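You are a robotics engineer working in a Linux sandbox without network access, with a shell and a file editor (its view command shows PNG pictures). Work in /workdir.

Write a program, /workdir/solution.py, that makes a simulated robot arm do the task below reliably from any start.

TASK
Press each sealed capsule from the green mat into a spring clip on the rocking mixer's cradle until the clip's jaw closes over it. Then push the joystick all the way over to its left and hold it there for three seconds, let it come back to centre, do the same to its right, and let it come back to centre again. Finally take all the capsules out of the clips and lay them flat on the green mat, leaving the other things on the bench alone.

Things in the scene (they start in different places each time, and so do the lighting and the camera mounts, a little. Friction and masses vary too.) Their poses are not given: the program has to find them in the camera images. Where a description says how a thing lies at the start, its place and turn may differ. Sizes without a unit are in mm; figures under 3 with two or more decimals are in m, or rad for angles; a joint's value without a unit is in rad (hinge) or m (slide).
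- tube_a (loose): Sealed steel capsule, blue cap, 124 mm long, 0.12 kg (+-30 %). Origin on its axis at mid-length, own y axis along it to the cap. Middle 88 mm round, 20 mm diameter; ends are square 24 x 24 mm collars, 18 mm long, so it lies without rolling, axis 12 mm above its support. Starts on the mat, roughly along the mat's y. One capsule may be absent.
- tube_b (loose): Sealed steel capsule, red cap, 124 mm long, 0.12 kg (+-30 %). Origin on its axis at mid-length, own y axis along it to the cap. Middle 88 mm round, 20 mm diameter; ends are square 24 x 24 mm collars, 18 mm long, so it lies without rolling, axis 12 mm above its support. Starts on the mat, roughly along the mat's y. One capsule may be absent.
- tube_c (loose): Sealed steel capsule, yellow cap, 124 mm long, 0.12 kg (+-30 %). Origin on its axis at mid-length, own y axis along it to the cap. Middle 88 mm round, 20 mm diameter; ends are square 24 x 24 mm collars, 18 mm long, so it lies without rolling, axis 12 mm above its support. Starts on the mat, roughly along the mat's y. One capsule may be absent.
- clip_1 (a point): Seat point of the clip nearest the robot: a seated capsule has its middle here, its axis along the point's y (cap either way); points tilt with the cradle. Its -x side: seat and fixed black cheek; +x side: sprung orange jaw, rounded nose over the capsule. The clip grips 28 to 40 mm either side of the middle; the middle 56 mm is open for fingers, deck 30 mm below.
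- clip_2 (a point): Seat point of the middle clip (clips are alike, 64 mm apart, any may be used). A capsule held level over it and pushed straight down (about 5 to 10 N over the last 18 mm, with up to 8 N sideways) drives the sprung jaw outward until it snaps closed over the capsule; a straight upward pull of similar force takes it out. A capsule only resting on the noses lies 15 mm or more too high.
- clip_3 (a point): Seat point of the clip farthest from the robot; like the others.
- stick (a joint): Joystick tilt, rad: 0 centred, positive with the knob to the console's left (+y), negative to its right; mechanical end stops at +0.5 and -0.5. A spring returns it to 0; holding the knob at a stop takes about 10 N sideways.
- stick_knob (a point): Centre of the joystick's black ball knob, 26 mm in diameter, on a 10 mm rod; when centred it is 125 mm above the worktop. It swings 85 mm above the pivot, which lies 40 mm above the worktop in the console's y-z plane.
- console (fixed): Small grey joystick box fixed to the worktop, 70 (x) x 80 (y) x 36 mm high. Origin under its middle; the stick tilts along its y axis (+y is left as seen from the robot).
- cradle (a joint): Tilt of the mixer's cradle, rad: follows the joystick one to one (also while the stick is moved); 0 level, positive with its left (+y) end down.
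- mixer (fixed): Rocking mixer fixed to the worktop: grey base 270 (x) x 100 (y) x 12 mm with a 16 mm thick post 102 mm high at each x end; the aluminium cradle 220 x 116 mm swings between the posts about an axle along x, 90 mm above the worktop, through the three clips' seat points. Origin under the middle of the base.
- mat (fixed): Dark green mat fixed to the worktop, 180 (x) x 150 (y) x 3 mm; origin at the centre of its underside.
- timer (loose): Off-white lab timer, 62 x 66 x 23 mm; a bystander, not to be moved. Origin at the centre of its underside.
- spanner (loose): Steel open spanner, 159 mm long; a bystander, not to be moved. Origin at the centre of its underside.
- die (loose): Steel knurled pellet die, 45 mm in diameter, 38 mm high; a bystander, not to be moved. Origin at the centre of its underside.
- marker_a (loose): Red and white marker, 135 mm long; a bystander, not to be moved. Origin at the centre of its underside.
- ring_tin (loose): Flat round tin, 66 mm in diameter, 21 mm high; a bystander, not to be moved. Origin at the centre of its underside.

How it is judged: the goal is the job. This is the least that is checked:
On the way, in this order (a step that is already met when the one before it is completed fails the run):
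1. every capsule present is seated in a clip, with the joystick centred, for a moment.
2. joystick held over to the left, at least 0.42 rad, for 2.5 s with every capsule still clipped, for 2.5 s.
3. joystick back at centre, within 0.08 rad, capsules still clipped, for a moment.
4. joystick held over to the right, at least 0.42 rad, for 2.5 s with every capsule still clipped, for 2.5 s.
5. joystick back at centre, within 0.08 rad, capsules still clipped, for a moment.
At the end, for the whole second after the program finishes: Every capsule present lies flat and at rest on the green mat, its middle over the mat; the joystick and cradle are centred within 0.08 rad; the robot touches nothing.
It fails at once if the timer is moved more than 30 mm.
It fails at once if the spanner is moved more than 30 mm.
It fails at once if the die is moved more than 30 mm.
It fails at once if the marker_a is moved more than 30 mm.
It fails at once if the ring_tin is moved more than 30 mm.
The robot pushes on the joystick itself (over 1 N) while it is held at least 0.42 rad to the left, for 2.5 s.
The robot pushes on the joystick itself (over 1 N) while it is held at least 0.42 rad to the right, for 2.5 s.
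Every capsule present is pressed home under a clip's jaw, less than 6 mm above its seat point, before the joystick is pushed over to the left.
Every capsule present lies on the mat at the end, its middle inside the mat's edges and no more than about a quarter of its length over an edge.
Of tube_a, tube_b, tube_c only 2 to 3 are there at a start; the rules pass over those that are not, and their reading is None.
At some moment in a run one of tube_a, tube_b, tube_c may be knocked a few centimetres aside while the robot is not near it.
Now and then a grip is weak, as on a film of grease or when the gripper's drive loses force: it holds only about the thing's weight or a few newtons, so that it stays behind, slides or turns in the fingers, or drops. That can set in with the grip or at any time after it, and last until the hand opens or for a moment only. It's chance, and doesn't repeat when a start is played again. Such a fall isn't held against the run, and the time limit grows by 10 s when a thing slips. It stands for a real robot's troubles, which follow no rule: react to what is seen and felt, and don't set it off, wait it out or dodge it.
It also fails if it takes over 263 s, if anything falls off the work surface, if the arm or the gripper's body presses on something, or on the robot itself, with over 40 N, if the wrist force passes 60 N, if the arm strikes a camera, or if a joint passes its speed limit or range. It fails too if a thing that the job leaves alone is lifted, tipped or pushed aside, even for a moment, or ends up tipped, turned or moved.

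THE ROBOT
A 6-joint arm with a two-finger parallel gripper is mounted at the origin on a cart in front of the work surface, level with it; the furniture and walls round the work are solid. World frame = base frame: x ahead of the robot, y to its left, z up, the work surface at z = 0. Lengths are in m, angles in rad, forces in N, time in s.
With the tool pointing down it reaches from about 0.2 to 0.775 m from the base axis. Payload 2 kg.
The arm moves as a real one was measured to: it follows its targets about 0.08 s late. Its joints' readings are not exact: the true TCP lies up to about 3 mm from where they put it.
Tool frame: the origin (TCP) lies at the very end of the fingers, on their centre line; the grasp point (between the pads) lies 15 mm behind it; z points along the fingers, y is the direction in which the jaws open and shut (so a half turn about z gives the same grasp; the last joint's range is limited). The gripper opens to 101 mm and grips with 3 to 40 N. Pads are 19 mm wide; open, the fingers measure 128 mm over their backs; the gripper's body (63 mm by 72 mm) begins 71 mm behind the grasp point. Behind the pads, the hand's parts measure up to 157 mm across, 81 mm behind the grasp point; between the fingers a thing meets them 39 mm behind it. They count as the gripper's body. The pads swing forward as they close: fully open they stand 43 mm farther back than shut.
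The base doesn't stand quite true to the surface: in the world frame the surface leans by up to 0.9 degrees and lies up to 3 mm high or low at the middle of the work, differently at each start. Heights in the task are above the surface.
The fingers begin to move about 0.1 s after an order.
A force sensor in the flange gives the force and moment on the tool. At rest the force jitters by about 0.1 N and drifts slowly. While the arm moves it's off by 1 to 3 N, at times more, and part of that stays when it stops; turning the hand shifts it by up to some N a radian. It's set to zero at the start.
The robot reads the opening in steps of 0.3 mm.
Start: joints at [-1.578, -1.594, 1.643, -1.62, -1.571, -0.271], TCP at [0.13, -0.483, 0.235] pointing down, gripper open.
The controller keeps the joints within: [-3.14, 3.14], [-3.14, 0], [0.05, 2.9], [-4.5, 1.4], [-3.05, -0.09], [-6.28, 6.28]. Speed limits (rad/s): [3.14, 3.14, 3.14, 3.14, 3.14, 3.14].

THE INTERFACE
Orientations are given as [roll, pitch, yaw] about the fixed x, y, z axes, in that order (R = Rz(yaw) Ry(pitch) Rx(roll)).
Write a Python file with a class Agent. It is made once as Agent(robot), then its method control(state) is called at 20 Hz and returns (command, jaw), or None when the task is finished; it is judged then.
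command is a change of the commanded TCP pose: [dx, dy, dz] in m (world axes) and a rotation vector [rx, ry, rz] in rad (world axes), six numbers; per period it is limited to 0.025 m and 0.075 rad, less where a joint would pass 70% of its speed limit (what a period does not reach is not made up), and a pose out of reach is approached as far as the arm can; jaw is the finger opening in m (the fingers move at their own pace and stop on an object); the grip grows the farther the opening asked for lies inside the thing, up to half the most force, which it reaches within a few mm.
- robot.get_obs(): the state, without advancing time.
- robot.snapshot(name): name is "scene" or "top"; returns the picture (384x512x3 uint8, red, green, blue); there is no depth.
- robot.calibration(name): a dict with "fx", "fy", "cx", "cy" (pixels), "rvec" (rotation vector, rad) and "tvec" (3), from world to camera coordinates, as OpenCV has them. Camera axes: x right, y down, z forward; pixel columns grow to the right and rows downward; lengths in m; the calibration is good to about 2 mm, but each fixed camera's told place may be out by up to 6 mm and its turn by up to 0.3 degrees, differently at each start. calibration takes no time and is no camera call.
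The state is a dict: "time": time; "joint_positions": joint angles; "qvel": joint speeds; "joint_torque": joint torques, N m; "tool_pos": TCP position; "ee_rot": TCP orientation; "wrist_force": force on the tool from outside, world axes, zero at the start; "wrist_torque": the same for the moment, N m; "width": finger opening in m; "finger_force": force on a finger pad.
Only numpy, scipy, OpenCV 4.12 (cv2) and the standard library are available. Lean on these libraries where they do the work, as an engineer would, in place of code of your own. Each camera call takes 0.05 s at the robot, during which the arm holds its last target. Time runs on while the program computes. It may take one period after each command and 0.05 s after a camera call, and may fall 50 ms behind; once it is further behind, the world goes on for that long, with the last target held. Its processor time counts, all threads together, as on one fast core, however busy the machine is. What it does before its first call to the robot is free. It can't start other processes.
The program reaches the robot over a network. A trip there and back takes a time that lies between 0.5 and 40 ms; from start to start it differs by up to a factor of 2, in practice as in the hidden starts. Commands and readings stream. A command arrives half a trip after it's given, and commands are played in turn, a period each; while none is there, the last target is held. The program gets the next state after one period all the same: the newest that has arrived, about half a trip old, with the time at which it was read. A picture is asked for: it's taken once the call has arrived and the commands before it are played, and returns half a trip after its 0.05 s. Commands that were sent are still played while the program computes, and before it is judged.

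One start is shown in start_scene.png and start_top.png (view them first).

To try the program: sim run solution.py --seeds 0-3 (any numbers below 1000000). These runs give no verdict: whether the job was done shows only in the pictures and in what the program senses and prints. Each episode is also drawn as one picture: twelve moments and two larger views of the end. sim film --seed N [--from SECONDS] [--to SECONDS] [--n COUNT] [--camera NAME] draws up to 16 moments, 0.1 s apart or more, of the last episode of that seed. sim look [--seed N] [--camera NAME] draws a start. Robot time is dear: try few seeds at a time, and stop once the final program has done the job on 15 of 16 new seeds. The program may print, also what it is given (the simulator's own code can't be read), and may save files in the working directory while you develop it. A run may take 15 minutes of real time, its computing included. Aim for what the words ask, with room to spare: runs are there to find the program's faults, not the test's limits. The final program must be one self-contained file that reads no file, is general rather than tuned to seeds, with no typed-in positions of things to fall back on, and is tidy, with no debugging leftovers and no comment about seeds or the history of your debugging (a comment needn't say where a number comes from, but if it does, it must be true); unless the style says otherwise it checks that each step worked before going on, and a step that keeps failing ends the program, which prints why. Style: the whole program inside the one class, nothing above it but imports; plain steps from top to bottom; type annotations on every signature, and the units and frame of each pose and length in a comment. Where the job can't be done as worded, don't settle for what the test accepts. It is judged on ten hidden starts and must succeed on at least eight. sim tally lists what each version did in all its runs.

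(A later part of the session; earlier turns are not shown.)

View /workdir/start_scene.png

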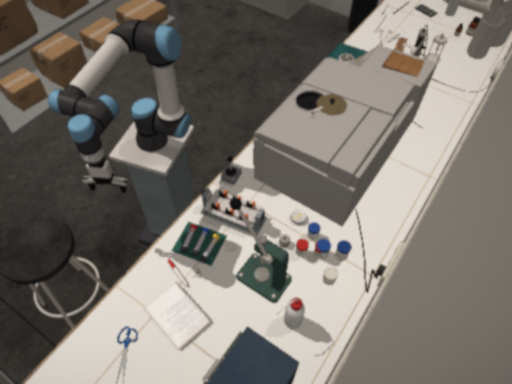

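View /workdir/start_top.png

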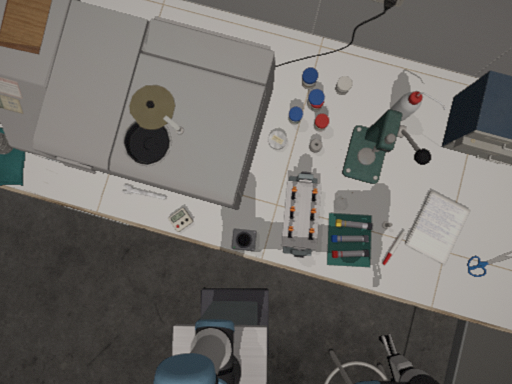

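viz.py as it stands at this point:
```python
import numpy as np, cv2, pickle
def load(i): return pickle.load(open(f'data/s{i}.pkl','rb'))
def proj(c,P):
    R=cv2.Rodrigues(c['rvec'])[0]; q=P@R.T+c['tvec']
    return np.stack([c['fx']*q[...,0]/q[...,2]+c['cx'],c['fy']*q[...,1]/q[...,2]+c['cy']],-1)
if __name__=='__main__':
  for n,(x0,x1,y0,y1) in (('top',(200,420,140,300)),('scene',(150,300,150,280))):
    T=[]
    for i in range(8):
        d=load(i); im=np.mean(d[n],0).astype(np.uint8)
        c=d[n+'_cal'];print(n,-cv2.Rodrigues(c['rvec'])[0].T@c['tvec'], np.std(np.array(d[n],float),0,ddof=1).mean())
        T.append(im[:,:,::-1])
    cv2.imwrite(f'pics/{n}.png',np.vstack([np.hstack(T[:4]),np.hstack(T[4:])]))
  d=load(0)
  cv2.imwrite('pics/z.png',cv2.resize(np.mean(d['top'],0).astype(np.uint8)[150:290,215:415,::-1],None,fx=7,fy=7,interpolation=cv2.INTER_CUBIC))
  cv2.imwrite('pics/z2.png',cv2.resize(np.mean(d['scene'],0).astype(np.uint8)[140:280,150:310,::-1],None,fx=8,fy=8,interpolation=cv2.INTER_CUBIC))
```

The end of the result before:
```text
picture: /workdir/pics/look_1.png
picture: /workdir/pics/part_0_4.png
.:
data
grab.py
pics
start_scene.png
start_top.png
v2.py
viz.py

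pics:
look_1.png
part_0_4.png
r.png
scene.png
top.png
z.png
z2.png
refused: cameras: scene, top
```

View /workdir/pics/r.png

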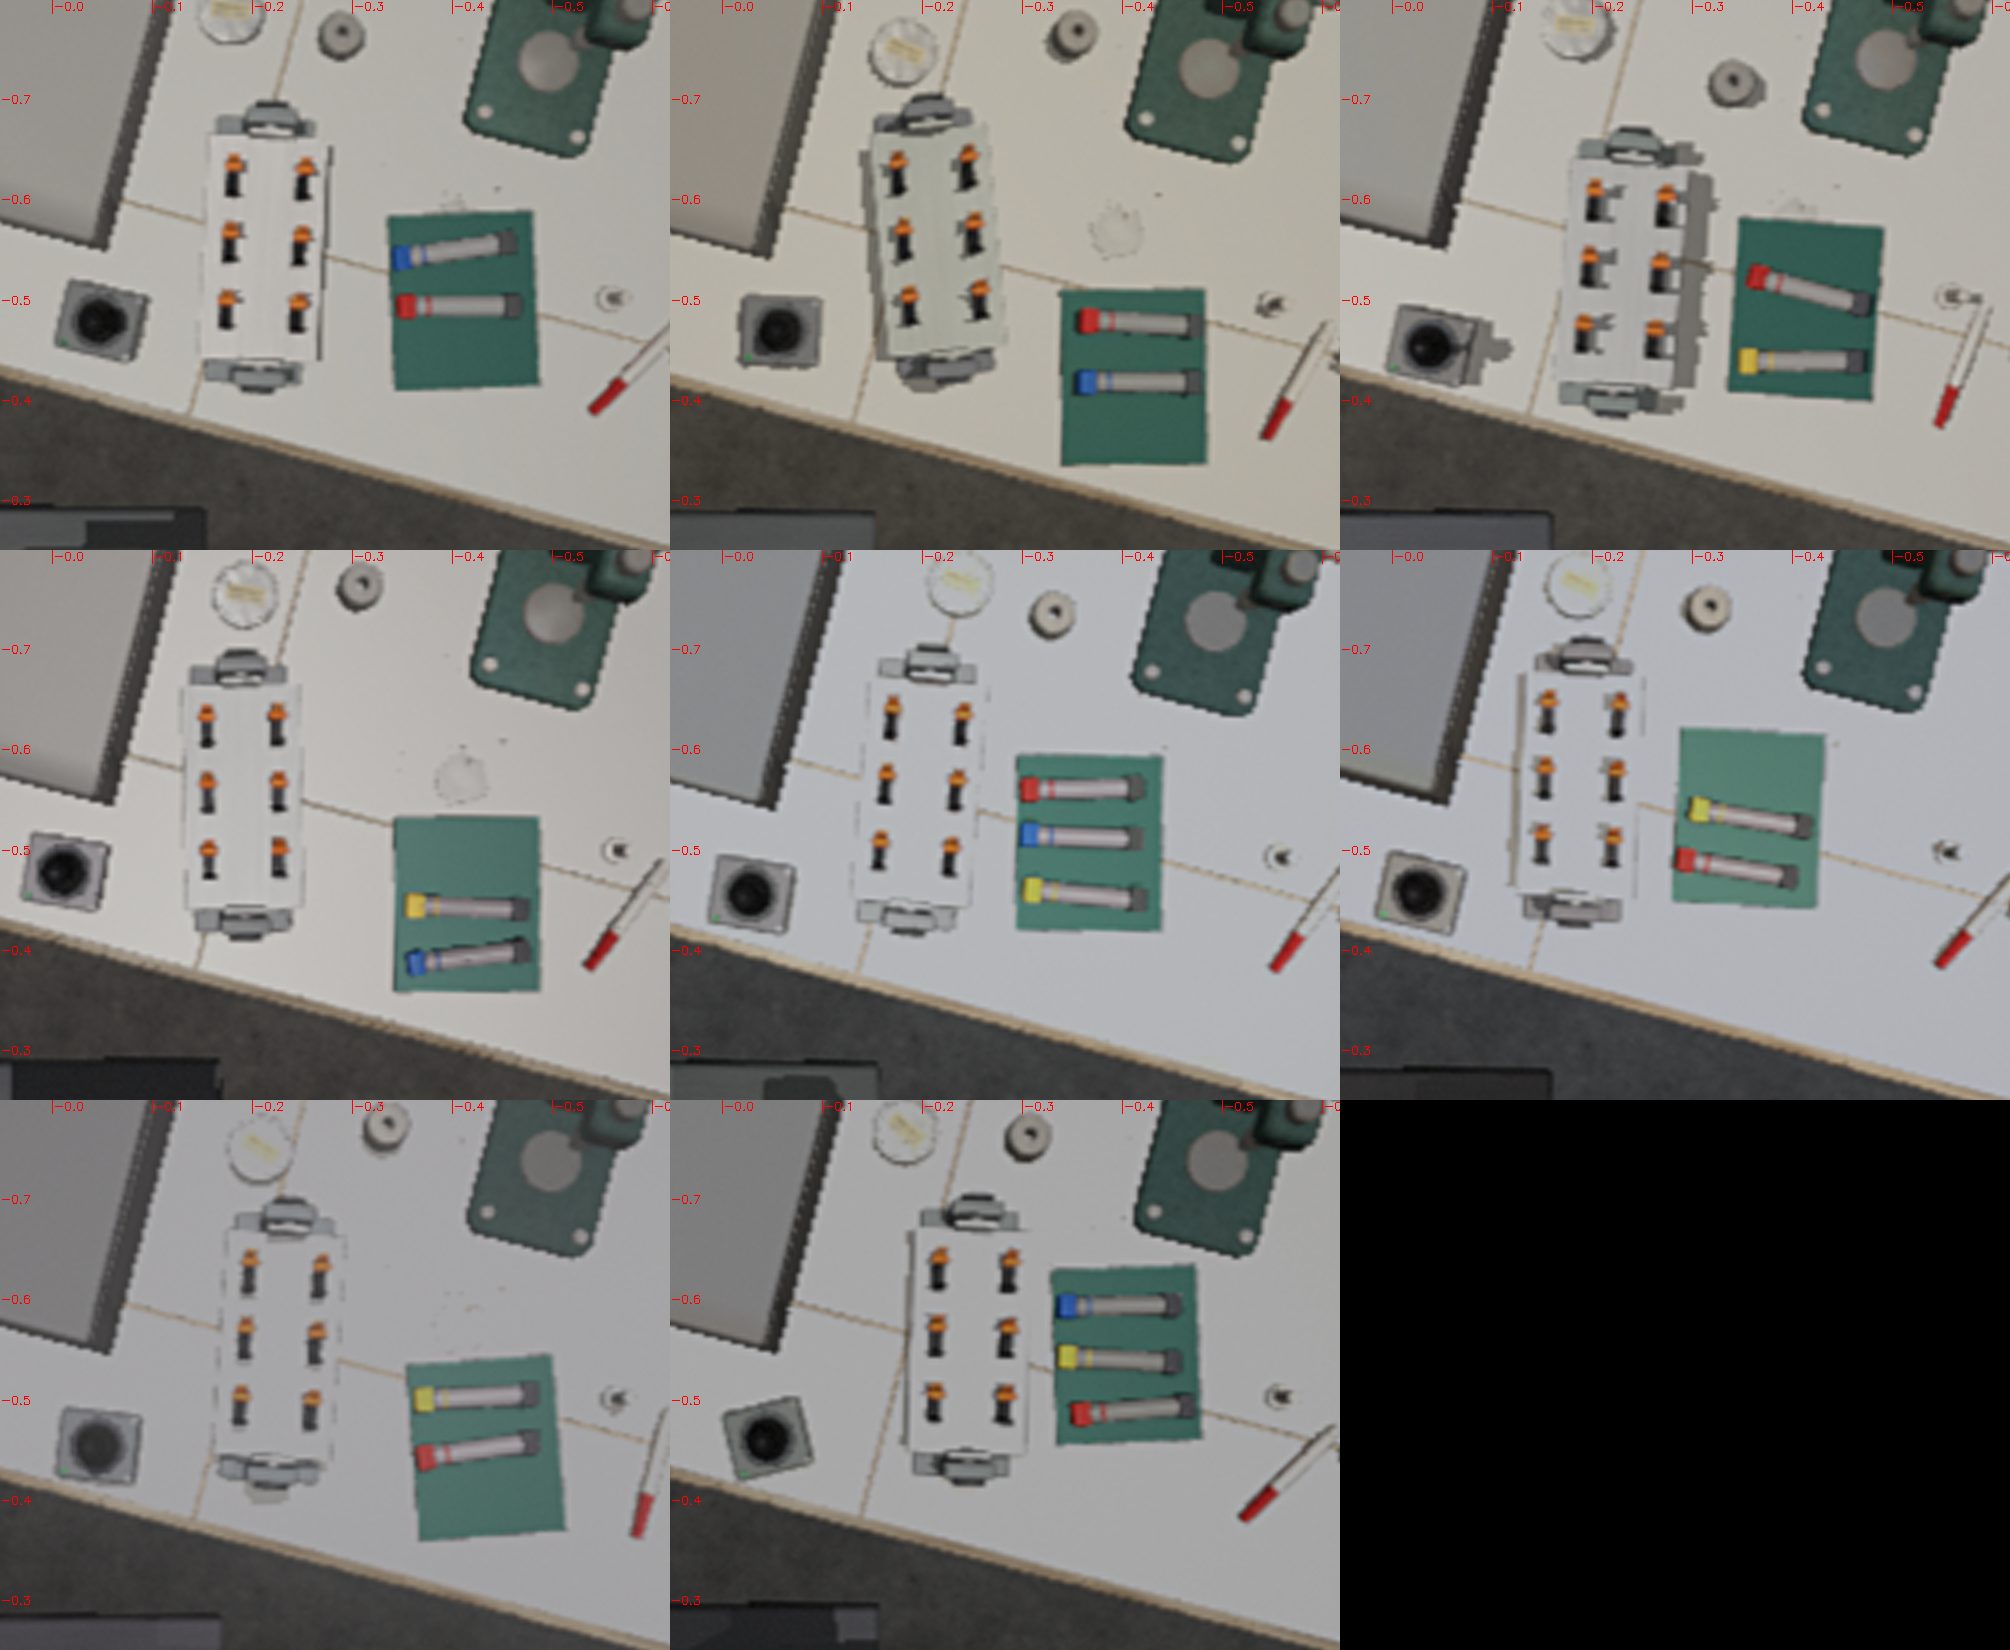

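```bash
cd /workdir; cat > v3.py <<'E'
from viz import *
from scipy import ndimage as ni
def back(c,uv,z):
    R=cv2.Rodrigues(c['rvec'])[0]; o=-R.T@c['tvec']; d=R.T@np.array([(uv[0]-c['cx'])/c['fx'],(uv[1]-c['cy'])/c['fy'],1]); return o+d*(z-o[2])/d[2]
def tri(d,a,b):
    zs=np.arange(-.05,.7,.001); P=np.array([back(d['top_cal'],a,z) for z in zs]); e=np.linalg.norm(proj(d['scene_cal'],P)-b,axis=1); return P[e.argmin()].round(3),e.min()
if __name__=='__main__':
  d=load(0)
  print('press knob',tri(d,(426.5,154.5),(244.5,205)),'instr corner',tri(d,(237,201),(262,139)))
  A=[];B=[]
  for i in range(8):
    d=load(i); im=np.mean(d['top'],0); c=d['top_cal']
    print([np.mean(x).round(2) for x in d['top']])
    hsv=cv2.cvtColor(im.astype(np.uint8),cv2.COLOR_RGB2HSV)
    m=(hsv[...,0]>=7)&(hsv[...,0]<=19)&(hsv[...,1]>100)&(hsv[...,2]>100)
    L,n=ni.label(m); P=[]
    for k in range(1,n+1):
        mk=L==k
        if not 5<mk.sum()<50: continue
        w=ni.binary_dilation(mk,iterations=2)*np.clip(im[...,0]-im[...,2]-25,0,None)
        v,u=ni.center_of_mass(w); p=back(c,(u,v),.105)
        if .42<p[0]<.7 and -.3<p[1]<-.1: P.append(p[:2])
    P=np.array(P); c0=P.mean(0); ax=np.linalg.svd(P-c0)[2][0]; ax*=np.sign(ax[0]); ay=np.array([-ax[1],ax[0]])
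    print(i,len(P),c0,np.round((P-c0)@np.c_[ax,ay]*1000,1).tolist())
    X,Y=np.meshgrid(np.arange(.16,-.17,-.0003),np.arange(.08,-.08,-.0003),indexing='ij')
    W=c0+X[...,None]*ax+Y[...,None]*ay
    uv=proj(c,np.dstack([W,X*0+.1])).astype(np.float32)
    A.append(cv2.remap(im,uv[...,0],uv[...,1],cv2.INTER_CUBIC))
  a=np.mean(A,0); a=a+1.2*(a-cv2.GaussianBlur(a,None,9)); a=a.clip(0,255).astype(np.uint8)[...,::-1].copy()
  for x in range(-160,160,10): cv2.putText(a,'-%d'%x,(0,int((160-x)/.3)+4),0,.4,(0,0,255))
  cv2.imwrite('pics/a.png',a)
E
python3 v3.py
```

View /workdir/pics/a.png

View /workdir/pics/part_0_4.png

```text
press knob (array([ 0.649, -0.512,  0.491]), np.float64(0.6538065420987681)) instr corner (array([ 0.55 , -0.066,  0.312]), np.float64(0.6717937514251666))
[np.float64(110.4), np.float64(110.4), np.float64(110.4), np.float64(110.4)]
0 6 [ 0.56350162 -0.21124193] [[64.1, 33.9], [64.1, -33.8], [-0.0, 33.7], [0.1, -33.9], [-64.3, 33.8], [-64.1, -33.8]]
[np.float64(108.22), np.float64(108.22), np.float64(108.22), np.float64(108.22)]
1 6 [ 0.57222069 -0.21393867] [[63.6, -33.7], [63.2, 33.8], [0.1, -33.5], [0.0, 33.8], [-63.2, -33.9], [-63.7, 33.5]]
[np.float64(111.71), np.float64(111.71), np.float64(111.71), np.float64(111.71)]
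2 6 [ 0.53819977 -0.23049803] [[64.0, 33.9], [63.9, -34.1], [-0.0, 33.8], [-0.6, -33.8], [-63.5, 34.0], [-63.8, -33.7]]
[np.float64(108.81), np.float64(108.81), np.float64(108.81), np.float64(108.81)]
3 6 [ 0.5642447  -0.19016086] [[63.7, -33.5], [64.0, 33.5], [-0.1, 33.7], [-0.0, -33.8], [-63.9, -33.5], [-63.7, 33.6]]
[np.float64(112.77), np.float64(112.78), np.float64(112.78), np.float64(112.78)]
4 6 [ 0.57065599 -0.19783765] [[63.7, 33.7], [63.6, -33.6], [-0.1, 33.6], [0.2, -33.6], [-63.7, 33.6], [-63.7, -33.7]]
[np.float64(108.99), np.float64(108.99), np.float64(108.99), np.float64(108.99)]
5 6 [ 0.57627049 -0.18874066] [[63.4, 33.8], [63.6, -33.7], [-0.1, 33.8], [0.4, -33.6], [-63.8, 33.5], [-63.5, -33.8]]
[np.float64(101.93), np.float64(101.93), np.float64(101.93), np.float64(101.93)]
6 6 [ 0.56727113 -0.22711437] [[64.2, 33.9], [64.0, -34.0], [0.1, 33.9], [-0.4, -33.9], [-64.0, 34.0], [-63.8, -33.8]]
[np.float64(100.08), np.float64(100.08), np.float64(100.08), np.float64(100.08)]
7 6 [ 0.56973462 -0.24681186] [[63.9, 33.7], [64.0, -33.6], [0.1, 33.6], [-0.1, -33.9], [-63.9, 33.5], [-64.0, -33.3]]
```

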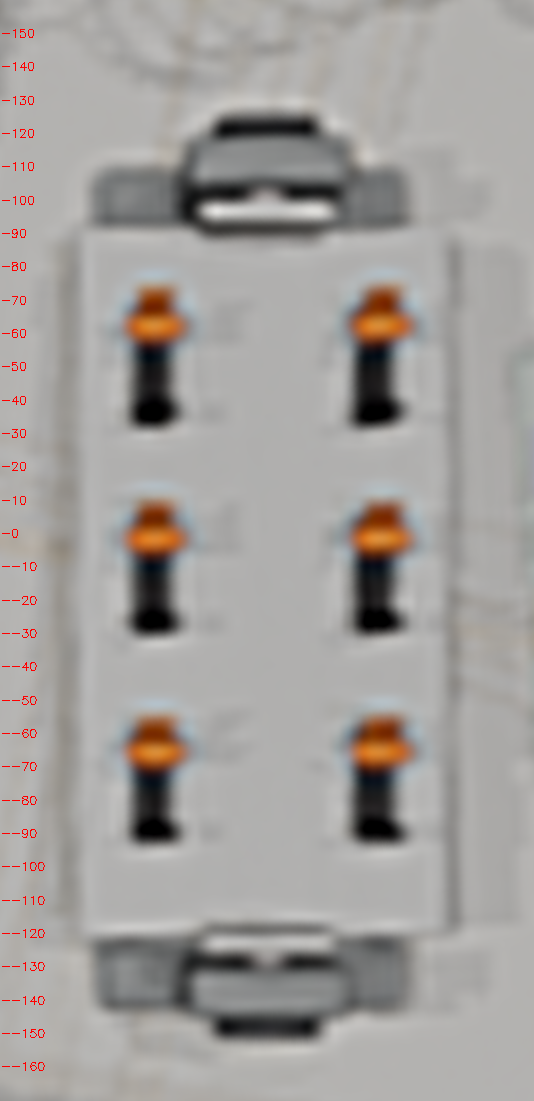

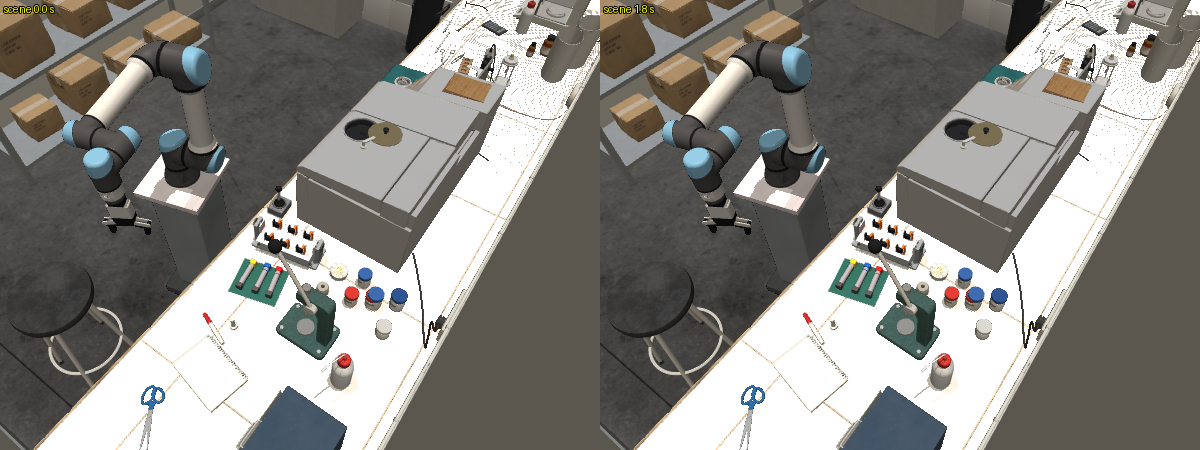

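```bash
cd /workdir; mkdir -p parts; cat > parts/head.py <<'E'
from typing import Generator, Optional

import cv2
import numpy as np
from scipy import ndimage, optimize
from scipy.spatial import distance


class Agent:
    """Clips the capsules into the mixer, rocks it with the joystick and lays them back on the mat.

    Lengths are in m, angles in rad, forces in N and times in s. Positions are in the bench frame
    unless a comment says otherwise: the world's axes, x and y as the top camera sees them, z above
    the worktop. Touching the cradle gives the arm's offset from that frame.
    A flat pose is [x, y, yaw]. A capsule is a 2 x 3 array: the centres of its cap and of its
    plain collar. The hand always points down; its heading is the yaw of the line its jaws move on.
    """

    PERIOD = 0.05                           # s
    REACH = 0.775                           # m from the base axis

    CAP_HUES = {"blue": 110, "red": 0, "yellow": 27}    # OpenCV hue, 0 to 180
    COLLAR_SPAN = 0.106                     # m between the centres of a capsule's two collars
    MAT_SIZE = np.array([0.180, 0.150])     # m, mat frame
    MAT_Z = 0.003                           # m above the worktop: the mat's face
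    LYING_Z = 0.015                         # m above the worktop: axis of a capsule on the mat
    DECK_Z = 0.060                          # m above the worktop: the cradle's deck
    SEAT_Z = 0.090                          # m above the worktop: axis of a seated capsule
    CLIP_X = (-0.064, 0.0, 0.064)           # m, mixer frame: seat points
    JAW = np.array([0.0133, 0.034, 0.102])  # m: an orange jaw from its seat (x, y), above the worktop (z)
    CONSOLE_SIZE = np.array([0.070, 0.080])  # m, console frame
    CONSOLE_Z = 0.036                       # m above the worktop: the console's top
    PIVOT_Z = 0.040                         # m above the worktop: the joystick's pivot
    STICK_LENGTH = 0.085                    # m from the pivot to the knob's centre
E
cat > parts/vision.py <<'E'

    # ------------------------------------------------------------------ seeing

    def take_pictures(self) -> None:
        """Stores a fresh picture from each camera (float RGB, 0 to 255)."""
        for camera in self.cameras:
            self.pictures[camera] = self.robot.snapshot(camera).astype(np.float32)

    def survey(self) -> None:
        """Finds the fixed things, learns how the bench looks without capsules, finds the capsules."""
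        self.take_pictures()
        self.mixer = self.find_mixer()
        self.console = self.find_console()
        self.mat = self.find_mat("top")
        self.camera_shift["scene"][:2] = (self.find_mat("scene") - self.mat)[:2]

        corners = self.MAT_SIZE / 2 * [[1, 1], [1, -1], [-1, -1], [-1, 1]]      # m, mat frame
        for camera, picture in self.pictures.items():
            outline = self.project(camera, self.from_frame(self.mat, corners, self.MAT_Z))
            blank = np.zeros(picture.shape[:2], np.uint8)
            inside = cv2.fillConvexPoly(blank, np.int32(outline * 16), 1, shift=4) > 0
            green = self.greenness(picture)
            self.empty_bench[camera] = picture.copy()
            self.empty_bench[camera][inside] = np.median(picture[inside & (green > 0.8)], axis=0)
            grey = np.ptp(picture, axis=2) < 0.15 * picture.max(axis=2)
            steel = picture[grey & ndimage.binary_erosion(inside, iterations=2)]
            self.steel_colours[camera] = np.percentile(steel, [55, 8], axis=0)

        self.capsules = self.find_capsules(list(self.CAP_HUES))
        if len(self.capsules) < 2:
            raise RuntimeError("fewer than two capsules are in sight")

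    def find_mixer(self) -> np.ndarray:
        """Flat pose of the mixer, from the pattern of its six orange jaws."""
        picture = self.pictures["top"]
        labels, count = ndimage.label(
            ndimage.binary_dilation(self.hue_mask(picture, 13, 6), iterations=2))
        weight = np.maximum(picture[..., 0] - picture[..., 2] - 25, 1e-3)
        pixels = np.array(ndimage.center_of_mass(weight, labels, range(1, count + 1)))
        blobs = self.back_project(pixels.reshape(-1, 2)[:, ::-1], self.JAW[2])[:, :2]
        pattern = np.array([[x + self.JAW[0], side * self.JAW[1]]               # m, mixer frame
                            for x in self.CLIP_X for side in (1, -1)])

        # Any two blobs side by side may be the middle clip: take the pair that explains all six.
        for left, right in np.argwhere(abs(distance.cdist(blobs, blobs) - 2 * self.JAW[1]) < 0.005):
            yaw = self.yaw_of(blobs[left] - blobs[right]) - np.pi / 2
            guess = self.from_frame(np.append(blobs[left], yaw), pattern - pattern[2], 0.0)
            gaps = distance.cdist(guess[:, :2], blobs)
            if np.cos(yaw) > 0 and gaps.min(axis=1).max() < 0.006:
                fit, _ = cv2.estimateAffinePartial2D(pattern, blobs[gaps.argmin(axis=1)])
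                return np.append(fit[:, 2], self.yaw_of(fit[:, 0]))
        raise RuntimeError("the mixer's clips are not in sight")

    def find_mat(self, camera: str) -> np.ndarray:
        """Flat pose of the mat as one camera sees it: green inside its edge, not green outside."""
        inner = self.outline(self.MAT_SIZE - 0.008)     # m, mat frame
        outer = self.outline(self.MAT_SIZE + 0.008)
        green = self.greenness(self.pictures[camera])
        pose, score = self.match(camera, self.MAT_Z, [(green, inner), (-green, outer)])
        if score < 0.45:
            raise RuntimeError(f"the mat is not in sight of the {camera} camera")
        return pose

    def find_console(self) -> np.ndarray:
        """Flat pose of the console: a box darker than the worktop round the stick's black boot."""
        light = self.pictures["top"].mean(axis=2)
        light = np.minimum(light / np.percentile(light, 85), 1.0)
        lit = np.clip((light - 0.35) / 0.15, 0.0, 1.0)
        circle = self.unit(np.linspace(0, 2 * np.pi, 24, endpoint=False))[:, :2]
        pose, score = self.match("top", self.CONSOLE_Z, [                       # m, console frame
            (-lit, 0.008 * circle), (-light, 0.018 * circle), (lit, 0.030 * circle),
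            (-light, self.outline(self.CONSOLE_SIZE - 0.004)),
            (light, self.outline(self.CONSOLE_SIZE + 0.010))])
        if score < 0.4:
            raise RuntimeError("the joystick's console is not in sight")
        return pose

    def match(self, camera: str, z: float,
              terms: list[tuple[np.ndarray, np.ndarray]]) -> tuple[np.ndarray, float]:
        """Best flat pose within reach of a shape at height z (m), and its score.

        Each term is a map over the picture and the points (m, shape's frame) where it should be high.
        """
        cell, half = 0.004, 32      # m per cell of the search grid; cells to each side in a template
        xs, ys = np.arange(0.1, 0.9, cell), np.arange(-0.8, 0.8, cell)
        grid = np.stack(np.meshgrid(xs, ys, [z], indexing="ij"), axis=-1)[:, :, 0]
        reachable = np.linalg.norm(grid, axis=-1) < self.REACH
        planes = [self.sample(camera, image, grid) for image, _ in terms]
        best, start = -np.inf, np.zeros(3)
        for yaw in np.arange(-0.7, 0.71, 0.05):
            total = np.zeros(reachable.shape, np.float32)
            for plane, (_, points) in zip(planes, terms):
                cells = np.rint(self.from_frame(np.array([0, 0, yaw]), points, 0.0) / cell) + half
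                template = np.zeros((2 * half + 1, 2 * half + 1), np.float32)
                np.add.at(template, tuple(cells[:, :2].astype(int).T), 1 / len(points))
                total += cv2.filter2D(plane, -1, template)
            _, score, _, (column, row) = cv2.minMaxLoc(total, reachable.astype(np.uint8))
            if score > best:
                best, start = score, np.array([xs[row], ys[column], yaw])

        def cost(pose: np.ndarray) -> float:
            return -sum(self.sample(camera, image, self.from_frame(pose, points, z)).mean()
                        for image, points in terms)

        simplex = start + np.vstack([np.zeros(3), np.diag([0.002, 0.002, 0.03])])
        fit = optimize.minimize(cost, start, method="Nelder-Mead", options={"initial_simplex": simplex})
        return fit.x, -fit.fun

    def find_cap(self, colour: str) -> Optional[np.ndarray]:
        """Pixel (column, row) of a cap in the top picture, or None."""
        picture = self.pictures["top"]
        changed = np.linalg.norm(picture - self.empty_bench["top"], axis=2) > 35
        mask = changed & self.hue_mask(picture, self.CAP_HUES[colour], 8)
        mask = cv2.morphologyEx(mask.astype(np.uint8), cv2.MORPH_OPEN, np.ones((3, 3)))
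        count, _, stats, centres = cv2.connectedComponentsWithStats(mask)
        return centres[1 + stats[1:, cv2.CC_STAT_AREA].argmax()] if count > 1 else None

    def find_capsules(self, colours: list[str]) -> dict[str, np.ndarray]:
        """Those of the named capsules that show in the stored pictures."""
        caps = {colour: self.find_cap(colour) for colour in colours}
        return {colour: self.fit_capsule(cap) for colour, cap in caps.items() if cap is not None}

    def fit_capsule(self, cap_pixel: np.ndarray) -> np.ndarray:
        """The capsule whose cap is at this pixel of the top picture, wherever it lies or leans."""
        cap_colour = cv2.getRectSubPix(self.pictures["top"], (3, 3), tuple(cap_pixel)).mean(axis=(0, 1))
        evidence = {camera: self.part_evidence(camera, cap_colour) for camera in self.cameras}

        # Top camera: which way the capsule runs from its cap.
        cap = self.back_project(cap_pixel, self.DECK_Z)
        spans = np.arange(0.070, 0.116, 0.003)[:, None, None]       # m, as seen from above
        tails = (cap + spans * self.unit(np.radians(np.arange(0, 360, 2)))).reshape(-1, 3)
        guesses = np.stack(np.broadcast_arrays(cap, tails), axis=1)
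        capsule = guesses[self.capsule_score("top", evidence["top"], guesses).argmax()]

        def cost(shift: np.ndarray) -> float:
            moved = capsule + np.c_[shift.reshape(2, 2), np.zeros(2)]
            return -self.capsule_score("top", evidence["top"], moved[None])[0]

        simplex = np.vstack([np.zeros(4), 0.002 * np.eye(4)])
        fit = optimize.minimize(cost, np.zeros(4), method="Nelder-Mead",
                                options={"initial_simplex": simplex, "fatol": 0.01})
        capsule[:, :2] += fit.x.reshape(2, 2)

        # Scene camera: how high each end is on its line of sight. Level wins a near tie.
        levels = np.arange(0.009, 0.140, 0.003)                     # m above the worktop
        heights = np.stack(np.meshgrid(levels, levels), axis=-1).reshape(-1, 2)
        guesses = self.back_project(self.project("top", capsule), heights)
        scores = self.capsule_score("scene", evidence["scene"], guesses)
        return guesses[(scores - 60 * np.ptp(heights, axis=1)).argmax()]

    def part_evidence(self, camera: str, cap_colour: np.ndarray) -> list[np.ndarray]:
        """For cap, body and collar: how much more each pixel is like it than like the empty bench."""
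        picture = self.pictures[camera]
        change = np.linalg.norm(picture - self.empty_bench[camera], axis=2)
        return [np.clip(change - np.linalg.norm(picture - np.float32(colour), axis=2), -80, 80)
                for colour in (cap_colour, *self.steel_colours[camera])]

    def capsule_score(self, camera: str, evidence: list[np.ndarray], guesses: np.ndarray) -> np.ndarray:
        """How well each of the guessed capsules (n x 2 x 3) covers the evidence for its parts."""
        middle = guesses.mean(axis=1)
        along = (guesses[:, 0] - guesses[:, 1]) / self.COLLAR_SPAN
        across = np.cross(along, middle - self.camera_place[camera])
        across /= np.linalg.norm(across, axis=1, keepdims=True)
        axes = np.stack([along, across], axis=1)
        # m, capsule frame: each part's start and end on the axis and half its width; samples along it
        parts = ((0.045, 0.061, 0.011, 5), (-0.042, 0.042, 0.009, 16), (-0.061, -0.045, 0.011, 5))
        total = np.zeros(len(guesses))
        for image, (start, end, half, count) in zip(evidence, parts):
            spots = np.meshgrid(np.linspace(start, end, count), np.linspace(-half, half, 5))
            points = middle[:, None] + np.stack(spots, axis=-1).reshape(-1, 2) @ axes
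            total += self.sample(camera, image, points).sum(axis=1)
        return total / 130

    @staticmethod
    def hue_mask(picture: np.ndarray, hue: int, spread: int) -> np.ndarray:
        """Where the picture has a strong colour near this OpenCV hue."""
        hsv = cv2.cvtColor(picture.astype(np.uint8), cv2.COLOR_RGB2HSV).astype(np.int16)
        return (abs((hsv[..., 0] - hue + 90) % 180 - 90) <= spread) & (hsv[..., 1] > 90) & (hsv[..., 2] > 70)

    @staticmethod
    def greenness(picture: np.ndarray) -> np.ndarray:
        """1 where the picture is green like the mat, 0 where it is grey or of another colour."""
        red, green, blue = cv2.split(picture)
        return np.clip((green - red) / (green + 10) / 0.2, 0, 1) * (green > blue)

    # ------------------------------------------------------------------ geometry

    def project(self, camera: str, points: np.ndarray) -> np.ndarray:
        """Pixels (column, row) of bench-frame points."""
        rays = (points + self.camera_shift[camera] - self.camera_place[camera]) @ self.cameras[camera].T
        return rays[..., :2] / rays[..., 2:]

    def back_project(self, pixels: np.ndarray, z: float | np.ndarray) -> np.ndarray:
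        """Bench-frame points at height z (m) behind pixels of the top picture."""
        rays = np.insert(pixels, 2, 1.0, axis=-1) @ np.linalg.inv(self.cameras["top"]).T
        place = self.camera_place["top"]
        return place + rays * ((z - place[2]) / rays[..., 2])[..., None]

    def sample(self, camera: str, image: np.ndarray, points: np.ndarray) -> np.ndarray:
        """Values of a map over a camera's picture at bench-frame points."""
        pixels = self.project(camera, points)
        return ndimage.map_coordinates(image, [pixels[..., 1], pixels[..., 0]], order=1)

    @classmethod
    def from_frame(cls, pose: np.ndarray, points: np.ndarray | list, z: float) -> np.ndarray:
        """Bench-frame points at height z (m), from (x, y) in the frame of a flat pose."""
        axes = cls.unit(pose[2] + np.array([0, np.pi / 2]))
        return np.array([pose[0], pose[1], z]) + np.asarray(points) @ axes

    @classmethod
    def to_frame(cls, pose: np.ndarray, points: np.ndarray) -> np.ndarray:
        """(x, y) in the frame of a flat pose, from bench-frame points."""
        axes = cls.unit(pose[2] + np.array([0, np.pi / 2]))
        return (points[..., :2] - pose[:2]) @ axes[:, :2].T

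    @staticmethod
    def outline(size: np.ndarray) -> np.ndarray:
        """Points (m) round a rectangle of this size, in its own frame."""
        run, edge = np.linspace(-0.5, 0.5, 25), np.full(25, 0.5)
        return size * np.c_[np.r_[run, run, edge, -edge], np.r_[edge, -edge, run, run]]

    @staticmethod
    def unit(yaw: float | np.ndarray) -> np.ndarray:
        """Level unit vectors with these yaws."""
        return np.stack([np.cos(yaw), np.sin(yaw), np.zeros_like(yaw)], axis=-1)

    @staticmethod
    def yaw_of(vector: np.ndarray) -> float:
        """Yaw of a vector."""
        return float(np.arctan2(vector[1], vector[0]))
E
cat > parts/init0.py <<'E'

    def __init__(self, robot):
        self.robot=robot; self.cameras={}; self.camera_place={}; self.camera_shift={}
        for camera in ("top","scene"):
            c=robot.calibration(camera); R=cv2.Rodrigues(np.asarray(c['rvec'],float))[0]
            self.cameras[camera]=np.array([[c['fx'],0,c['cx']],[0,c['fy'],c['cy']],[0,0,1]])@R
            self.camera_place[camera]=-R.T@c['tvec']; self.camera_shift[camera]=np.zeros(3)
        self.pictures={};self.empty_bench={};self.steel_colours={}; self.g=None
E
cat parts/head.py parts/init0.py parts/vision.py > vis.py
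cat > tv.py <<'E'
from viz import *; import time,sys
from vis import Agent
np.set_printoptions(precision=4,suppress=True,linewidth=200)
class R:
    def __init__(s,d): s.d=d
    def calibration(s,n): return s.d[n+'_cal']
    def snapshot(s,n): return s.d[n][0]
def draw(a):
    out=[]
    for cam,(x0,x1,y0,y1) in (('top',(205,395,140,280)),('scene',(160,300,145,285))):
        im=cv2.resize(a.pictures[cam][y0:y1,x0:x1,::-1].astype(np.uint8),None,fx=3,fy=3,interpolation=cv2.INTER_CUBIC)
        P=[a.from_frame(a.mat,a.outline(a.MAT_SIZE)[::3],.003),a.from_frame(a.console,a.outline(a.CONSOLE_SIZE)[::3],.036),a.from_frame(a.console,[[0,0]],.125),a.from_frame(a.mixer,[[x,0] for x in a.CLIP_X],.09)]+[np.linspace(*c,5) for c in a.capsules.values()]
        for p in a.project(cam,np.vstack(P)): cv2.circle(im,tuple(np.int32(((p-[x0,y0]+.5)*3-.5)*16)),20,(255,0,255),-1,cv2.LINE_AA,4)
        out.append(im)
    return np.hstack(out)
if __name__=='__main__':
  T=[]
  om=Agent.match
  def m(s,*a):
    r=om(s,*a); print('  score',r[1]); return r
  Agent.match=m
  for i in range(8):
    a=Agent(R(load(i))); t=time.process_time(); a.survey(); print(i,time.process_time()-t,a.mixer,a.mat,a.console,a.camera_shift['scene'],a.steel_colours['top'][:,0],a.steel_colours['scene'][:,0])
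    for k,c in a.capsules.items(): print('   ',k,c.ravel(),np.linalg.norm(c[0]-c[1]), (a.back_project(a.find_cap(k),c[0,2])-c[0])*1000)
    T.append(draw(a))
  cv2.imwrite('pics/t.png',np.vstack([np.hstack(T[i:i+2]) for i in range(0,8,2)]))
E
python3 tv.py
```

View /workdir/pics/t.png

```text
  score 1.196913719177246
  score 0.9263107776641846
  score 0.6838833689689636
0 1.2092083759999999 [ 0.5503 -0.2107 -0.0512] [ 0.4994 -0.4182  0.0401] [ 0.479  -0.0506 -0.2361] [-0.0088  0.0092  0.    ] [136.  73.] [145.35  76.16]
    blue [ 0.5429 -0.3559  0.018   0.5576 -0.4564  0.018 ] 0.10160974457454762 [0.4401 2.9446 0.    ]
    red [ 0.4936 -0.3597  0.018   0.4939 -0.4626  0.018 ] 0.10284442726038337 [0.5112 2.3468 0.    ]
  score 1.1692380905151367
  score 0.9370932579040527
  score 0.6615369319915771
1 1.1527947520000001 [ 0.5592 -0.2153  0.0884] [ 0.4214 -0.4186  0.0073] [ 0.4687 -0.0589 -0.0376] [ 0.0077 -0.0051  0.    ] [124.75  68.  ] [135.   68.2]
    blue [ 0.4165 -0.3709  0.018   0.4145 -0.4732  0.018 ] 0.10229955232945877 [0.8204 2.9097 0.    ]
    red [ 0.4794 -0.3723  0.021   0.4765 -0.4408  0.018 ] 0.06867356148828584 [-0.574   2.6053  0.    ]
  score 1.1303200721740723
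  score 0.9482173323631287
  score 0.6728681325912476
2 1.1607557970000002 [ 0.5251 -0.2296 -0.0826] [ 0.491  -0.4197 -0.0658] [ 0.4547 -0.0416 -0.2127] [-0.0039  0.0041  0.    ] [136.45  71.  ] [147.  64.]
    red [ 0.5231 -0.3693  0.021   0.4963 -0.468   0.015 ] 0.10241678171072102 [-0.1967  1.1488  0.    ]
    yellow [ 0.439  -0.3586  0.024   0.4413 -0.4275  0.027 ] 0.06891541857653456 [0.9215 1.0116 0.    ]
  score 1.1245136260986328
  score 0.9440180659294128
  score 0.6301512718200684
3 1.1521647139999995 [ 0.5512 -0.1905  0.0168] [ 0.445  -0.4219  0.009 ] [ 0.4777 -0.0148 -0.1796] [ 0.0049 -0.0031  0.    ] [126.  70.] [132.6   58.56]
    blue [ 0.3883 -0.3693  0.027   0.4004 -0.4723  0.021 ] 0.10391091593457888 [-0.8799  3.3282  0.    ]
    yellow [ 0.4463 -0.3667  0.027   0.4417 -0.4707  0.024 ] 0.10420106746119043 [-0.6665  2.7602  0.    ]
  score 1.1727418899536133
  score 0.9371691942214966
  score 0.6580996513366699
4 1.240047359 [ 0.5576 -0.1968 -0.0899] [ 0.5072 -0.3729 -0.0106] [ 0.456  -0.0312 -0.1643] [-0.0025 -0.0015  0.    ] [144.  79.] [147.    77.16]
    blue [ 0.5139 -0.3134  0.018   0.5091 -0.4151  0.018 ] 0.10174061863043293 [1.4038 4.1093 0.    ]
    red [ 0.5595 -0.3123  0.015   0.5626 -0.4149  0.018 ] 0.1027088176673635 [0.832  0.9022 0.    ]
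    yellow [ 0.4594 -0.3144  0.021   0.4514 -0.416   0.024 ] 0.10194074732943141 [1.1015 0.8252 0.    ]
  score 1.1797881126403809
  score 0.9123449325561523
  score 0.636646568775177
5 1.2080165520000001 [ 0.5633 -0.1882 -0.0452] [ 0.5335 -0.3616 -0.0558] [ 0.4574 -0.0301 -0.2285] [ 0.003  -0.0083  0.    ] [143.85  81.16] [155.   73.2]
    red [ 0.4901 -0.2967  0.018   0.4741 -0.3981  0.024 ] 0.10289096475493034 [0.5237 0.4489 0.    ]
    yellow [ 0.5409 -0.3107  0.03    0.5243 -0.4134  0.018 ] 0.10468785041790242 [0.8753 2.7765 0.    ]
  score 0.963572084903717
  score 0.9308539628982544
  score 0.7132192254066467
6 1.1245026510000002 [ 0.5541 -0.2264 -0.0683] [ 0.4513 -0.4405  0.077 ] [ 0.4539 -0.0483 -0.1181] [0.0007 0.0057 0.    ] [137.    80.28] [169.05  82.  ]
    red [ 0.4422 -0.379   0.015   0.457  -0.4806  0.021 ] 0.10281921195586387 [0.14   0.9679 0.    ]
    yellow [ 0.5036 -0.3768  0.021   0.5073 -0.4785  0.024 ] 0.10183317061083835 [-2.132   3.6193  0.    ]
  score 1.2403253316879272
  score 0.9266704320907593
  score 0.6207954287528992
7 1.211867377999999 [ 0.5566 -0.2466 -0.0346] [ 0.5464 -0.4108  0.0371] [ 0.4615 -0.0474  0.2354] [-0.005   0.0018  0.    ] [117.  66.] [138.    73.84]
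    blue [ 0.5942 -0.3499  0.018   0.5959 -0.4523  0.018 ] 0.10234642020924985 [1.3624 1.4875 0.    ]
    red [ 0.4844 -0.3631  0.021   0.4946 -0.4665  0.021 ] 0.1038368686468463 [2.2604 0.5244 0.    ]
    yellow [ 0.5421 -0.351   0.018   0.5389 -0.4517  0.018 ] 0.10080771251015036 [1.1591 2.9664 0.    ]
```

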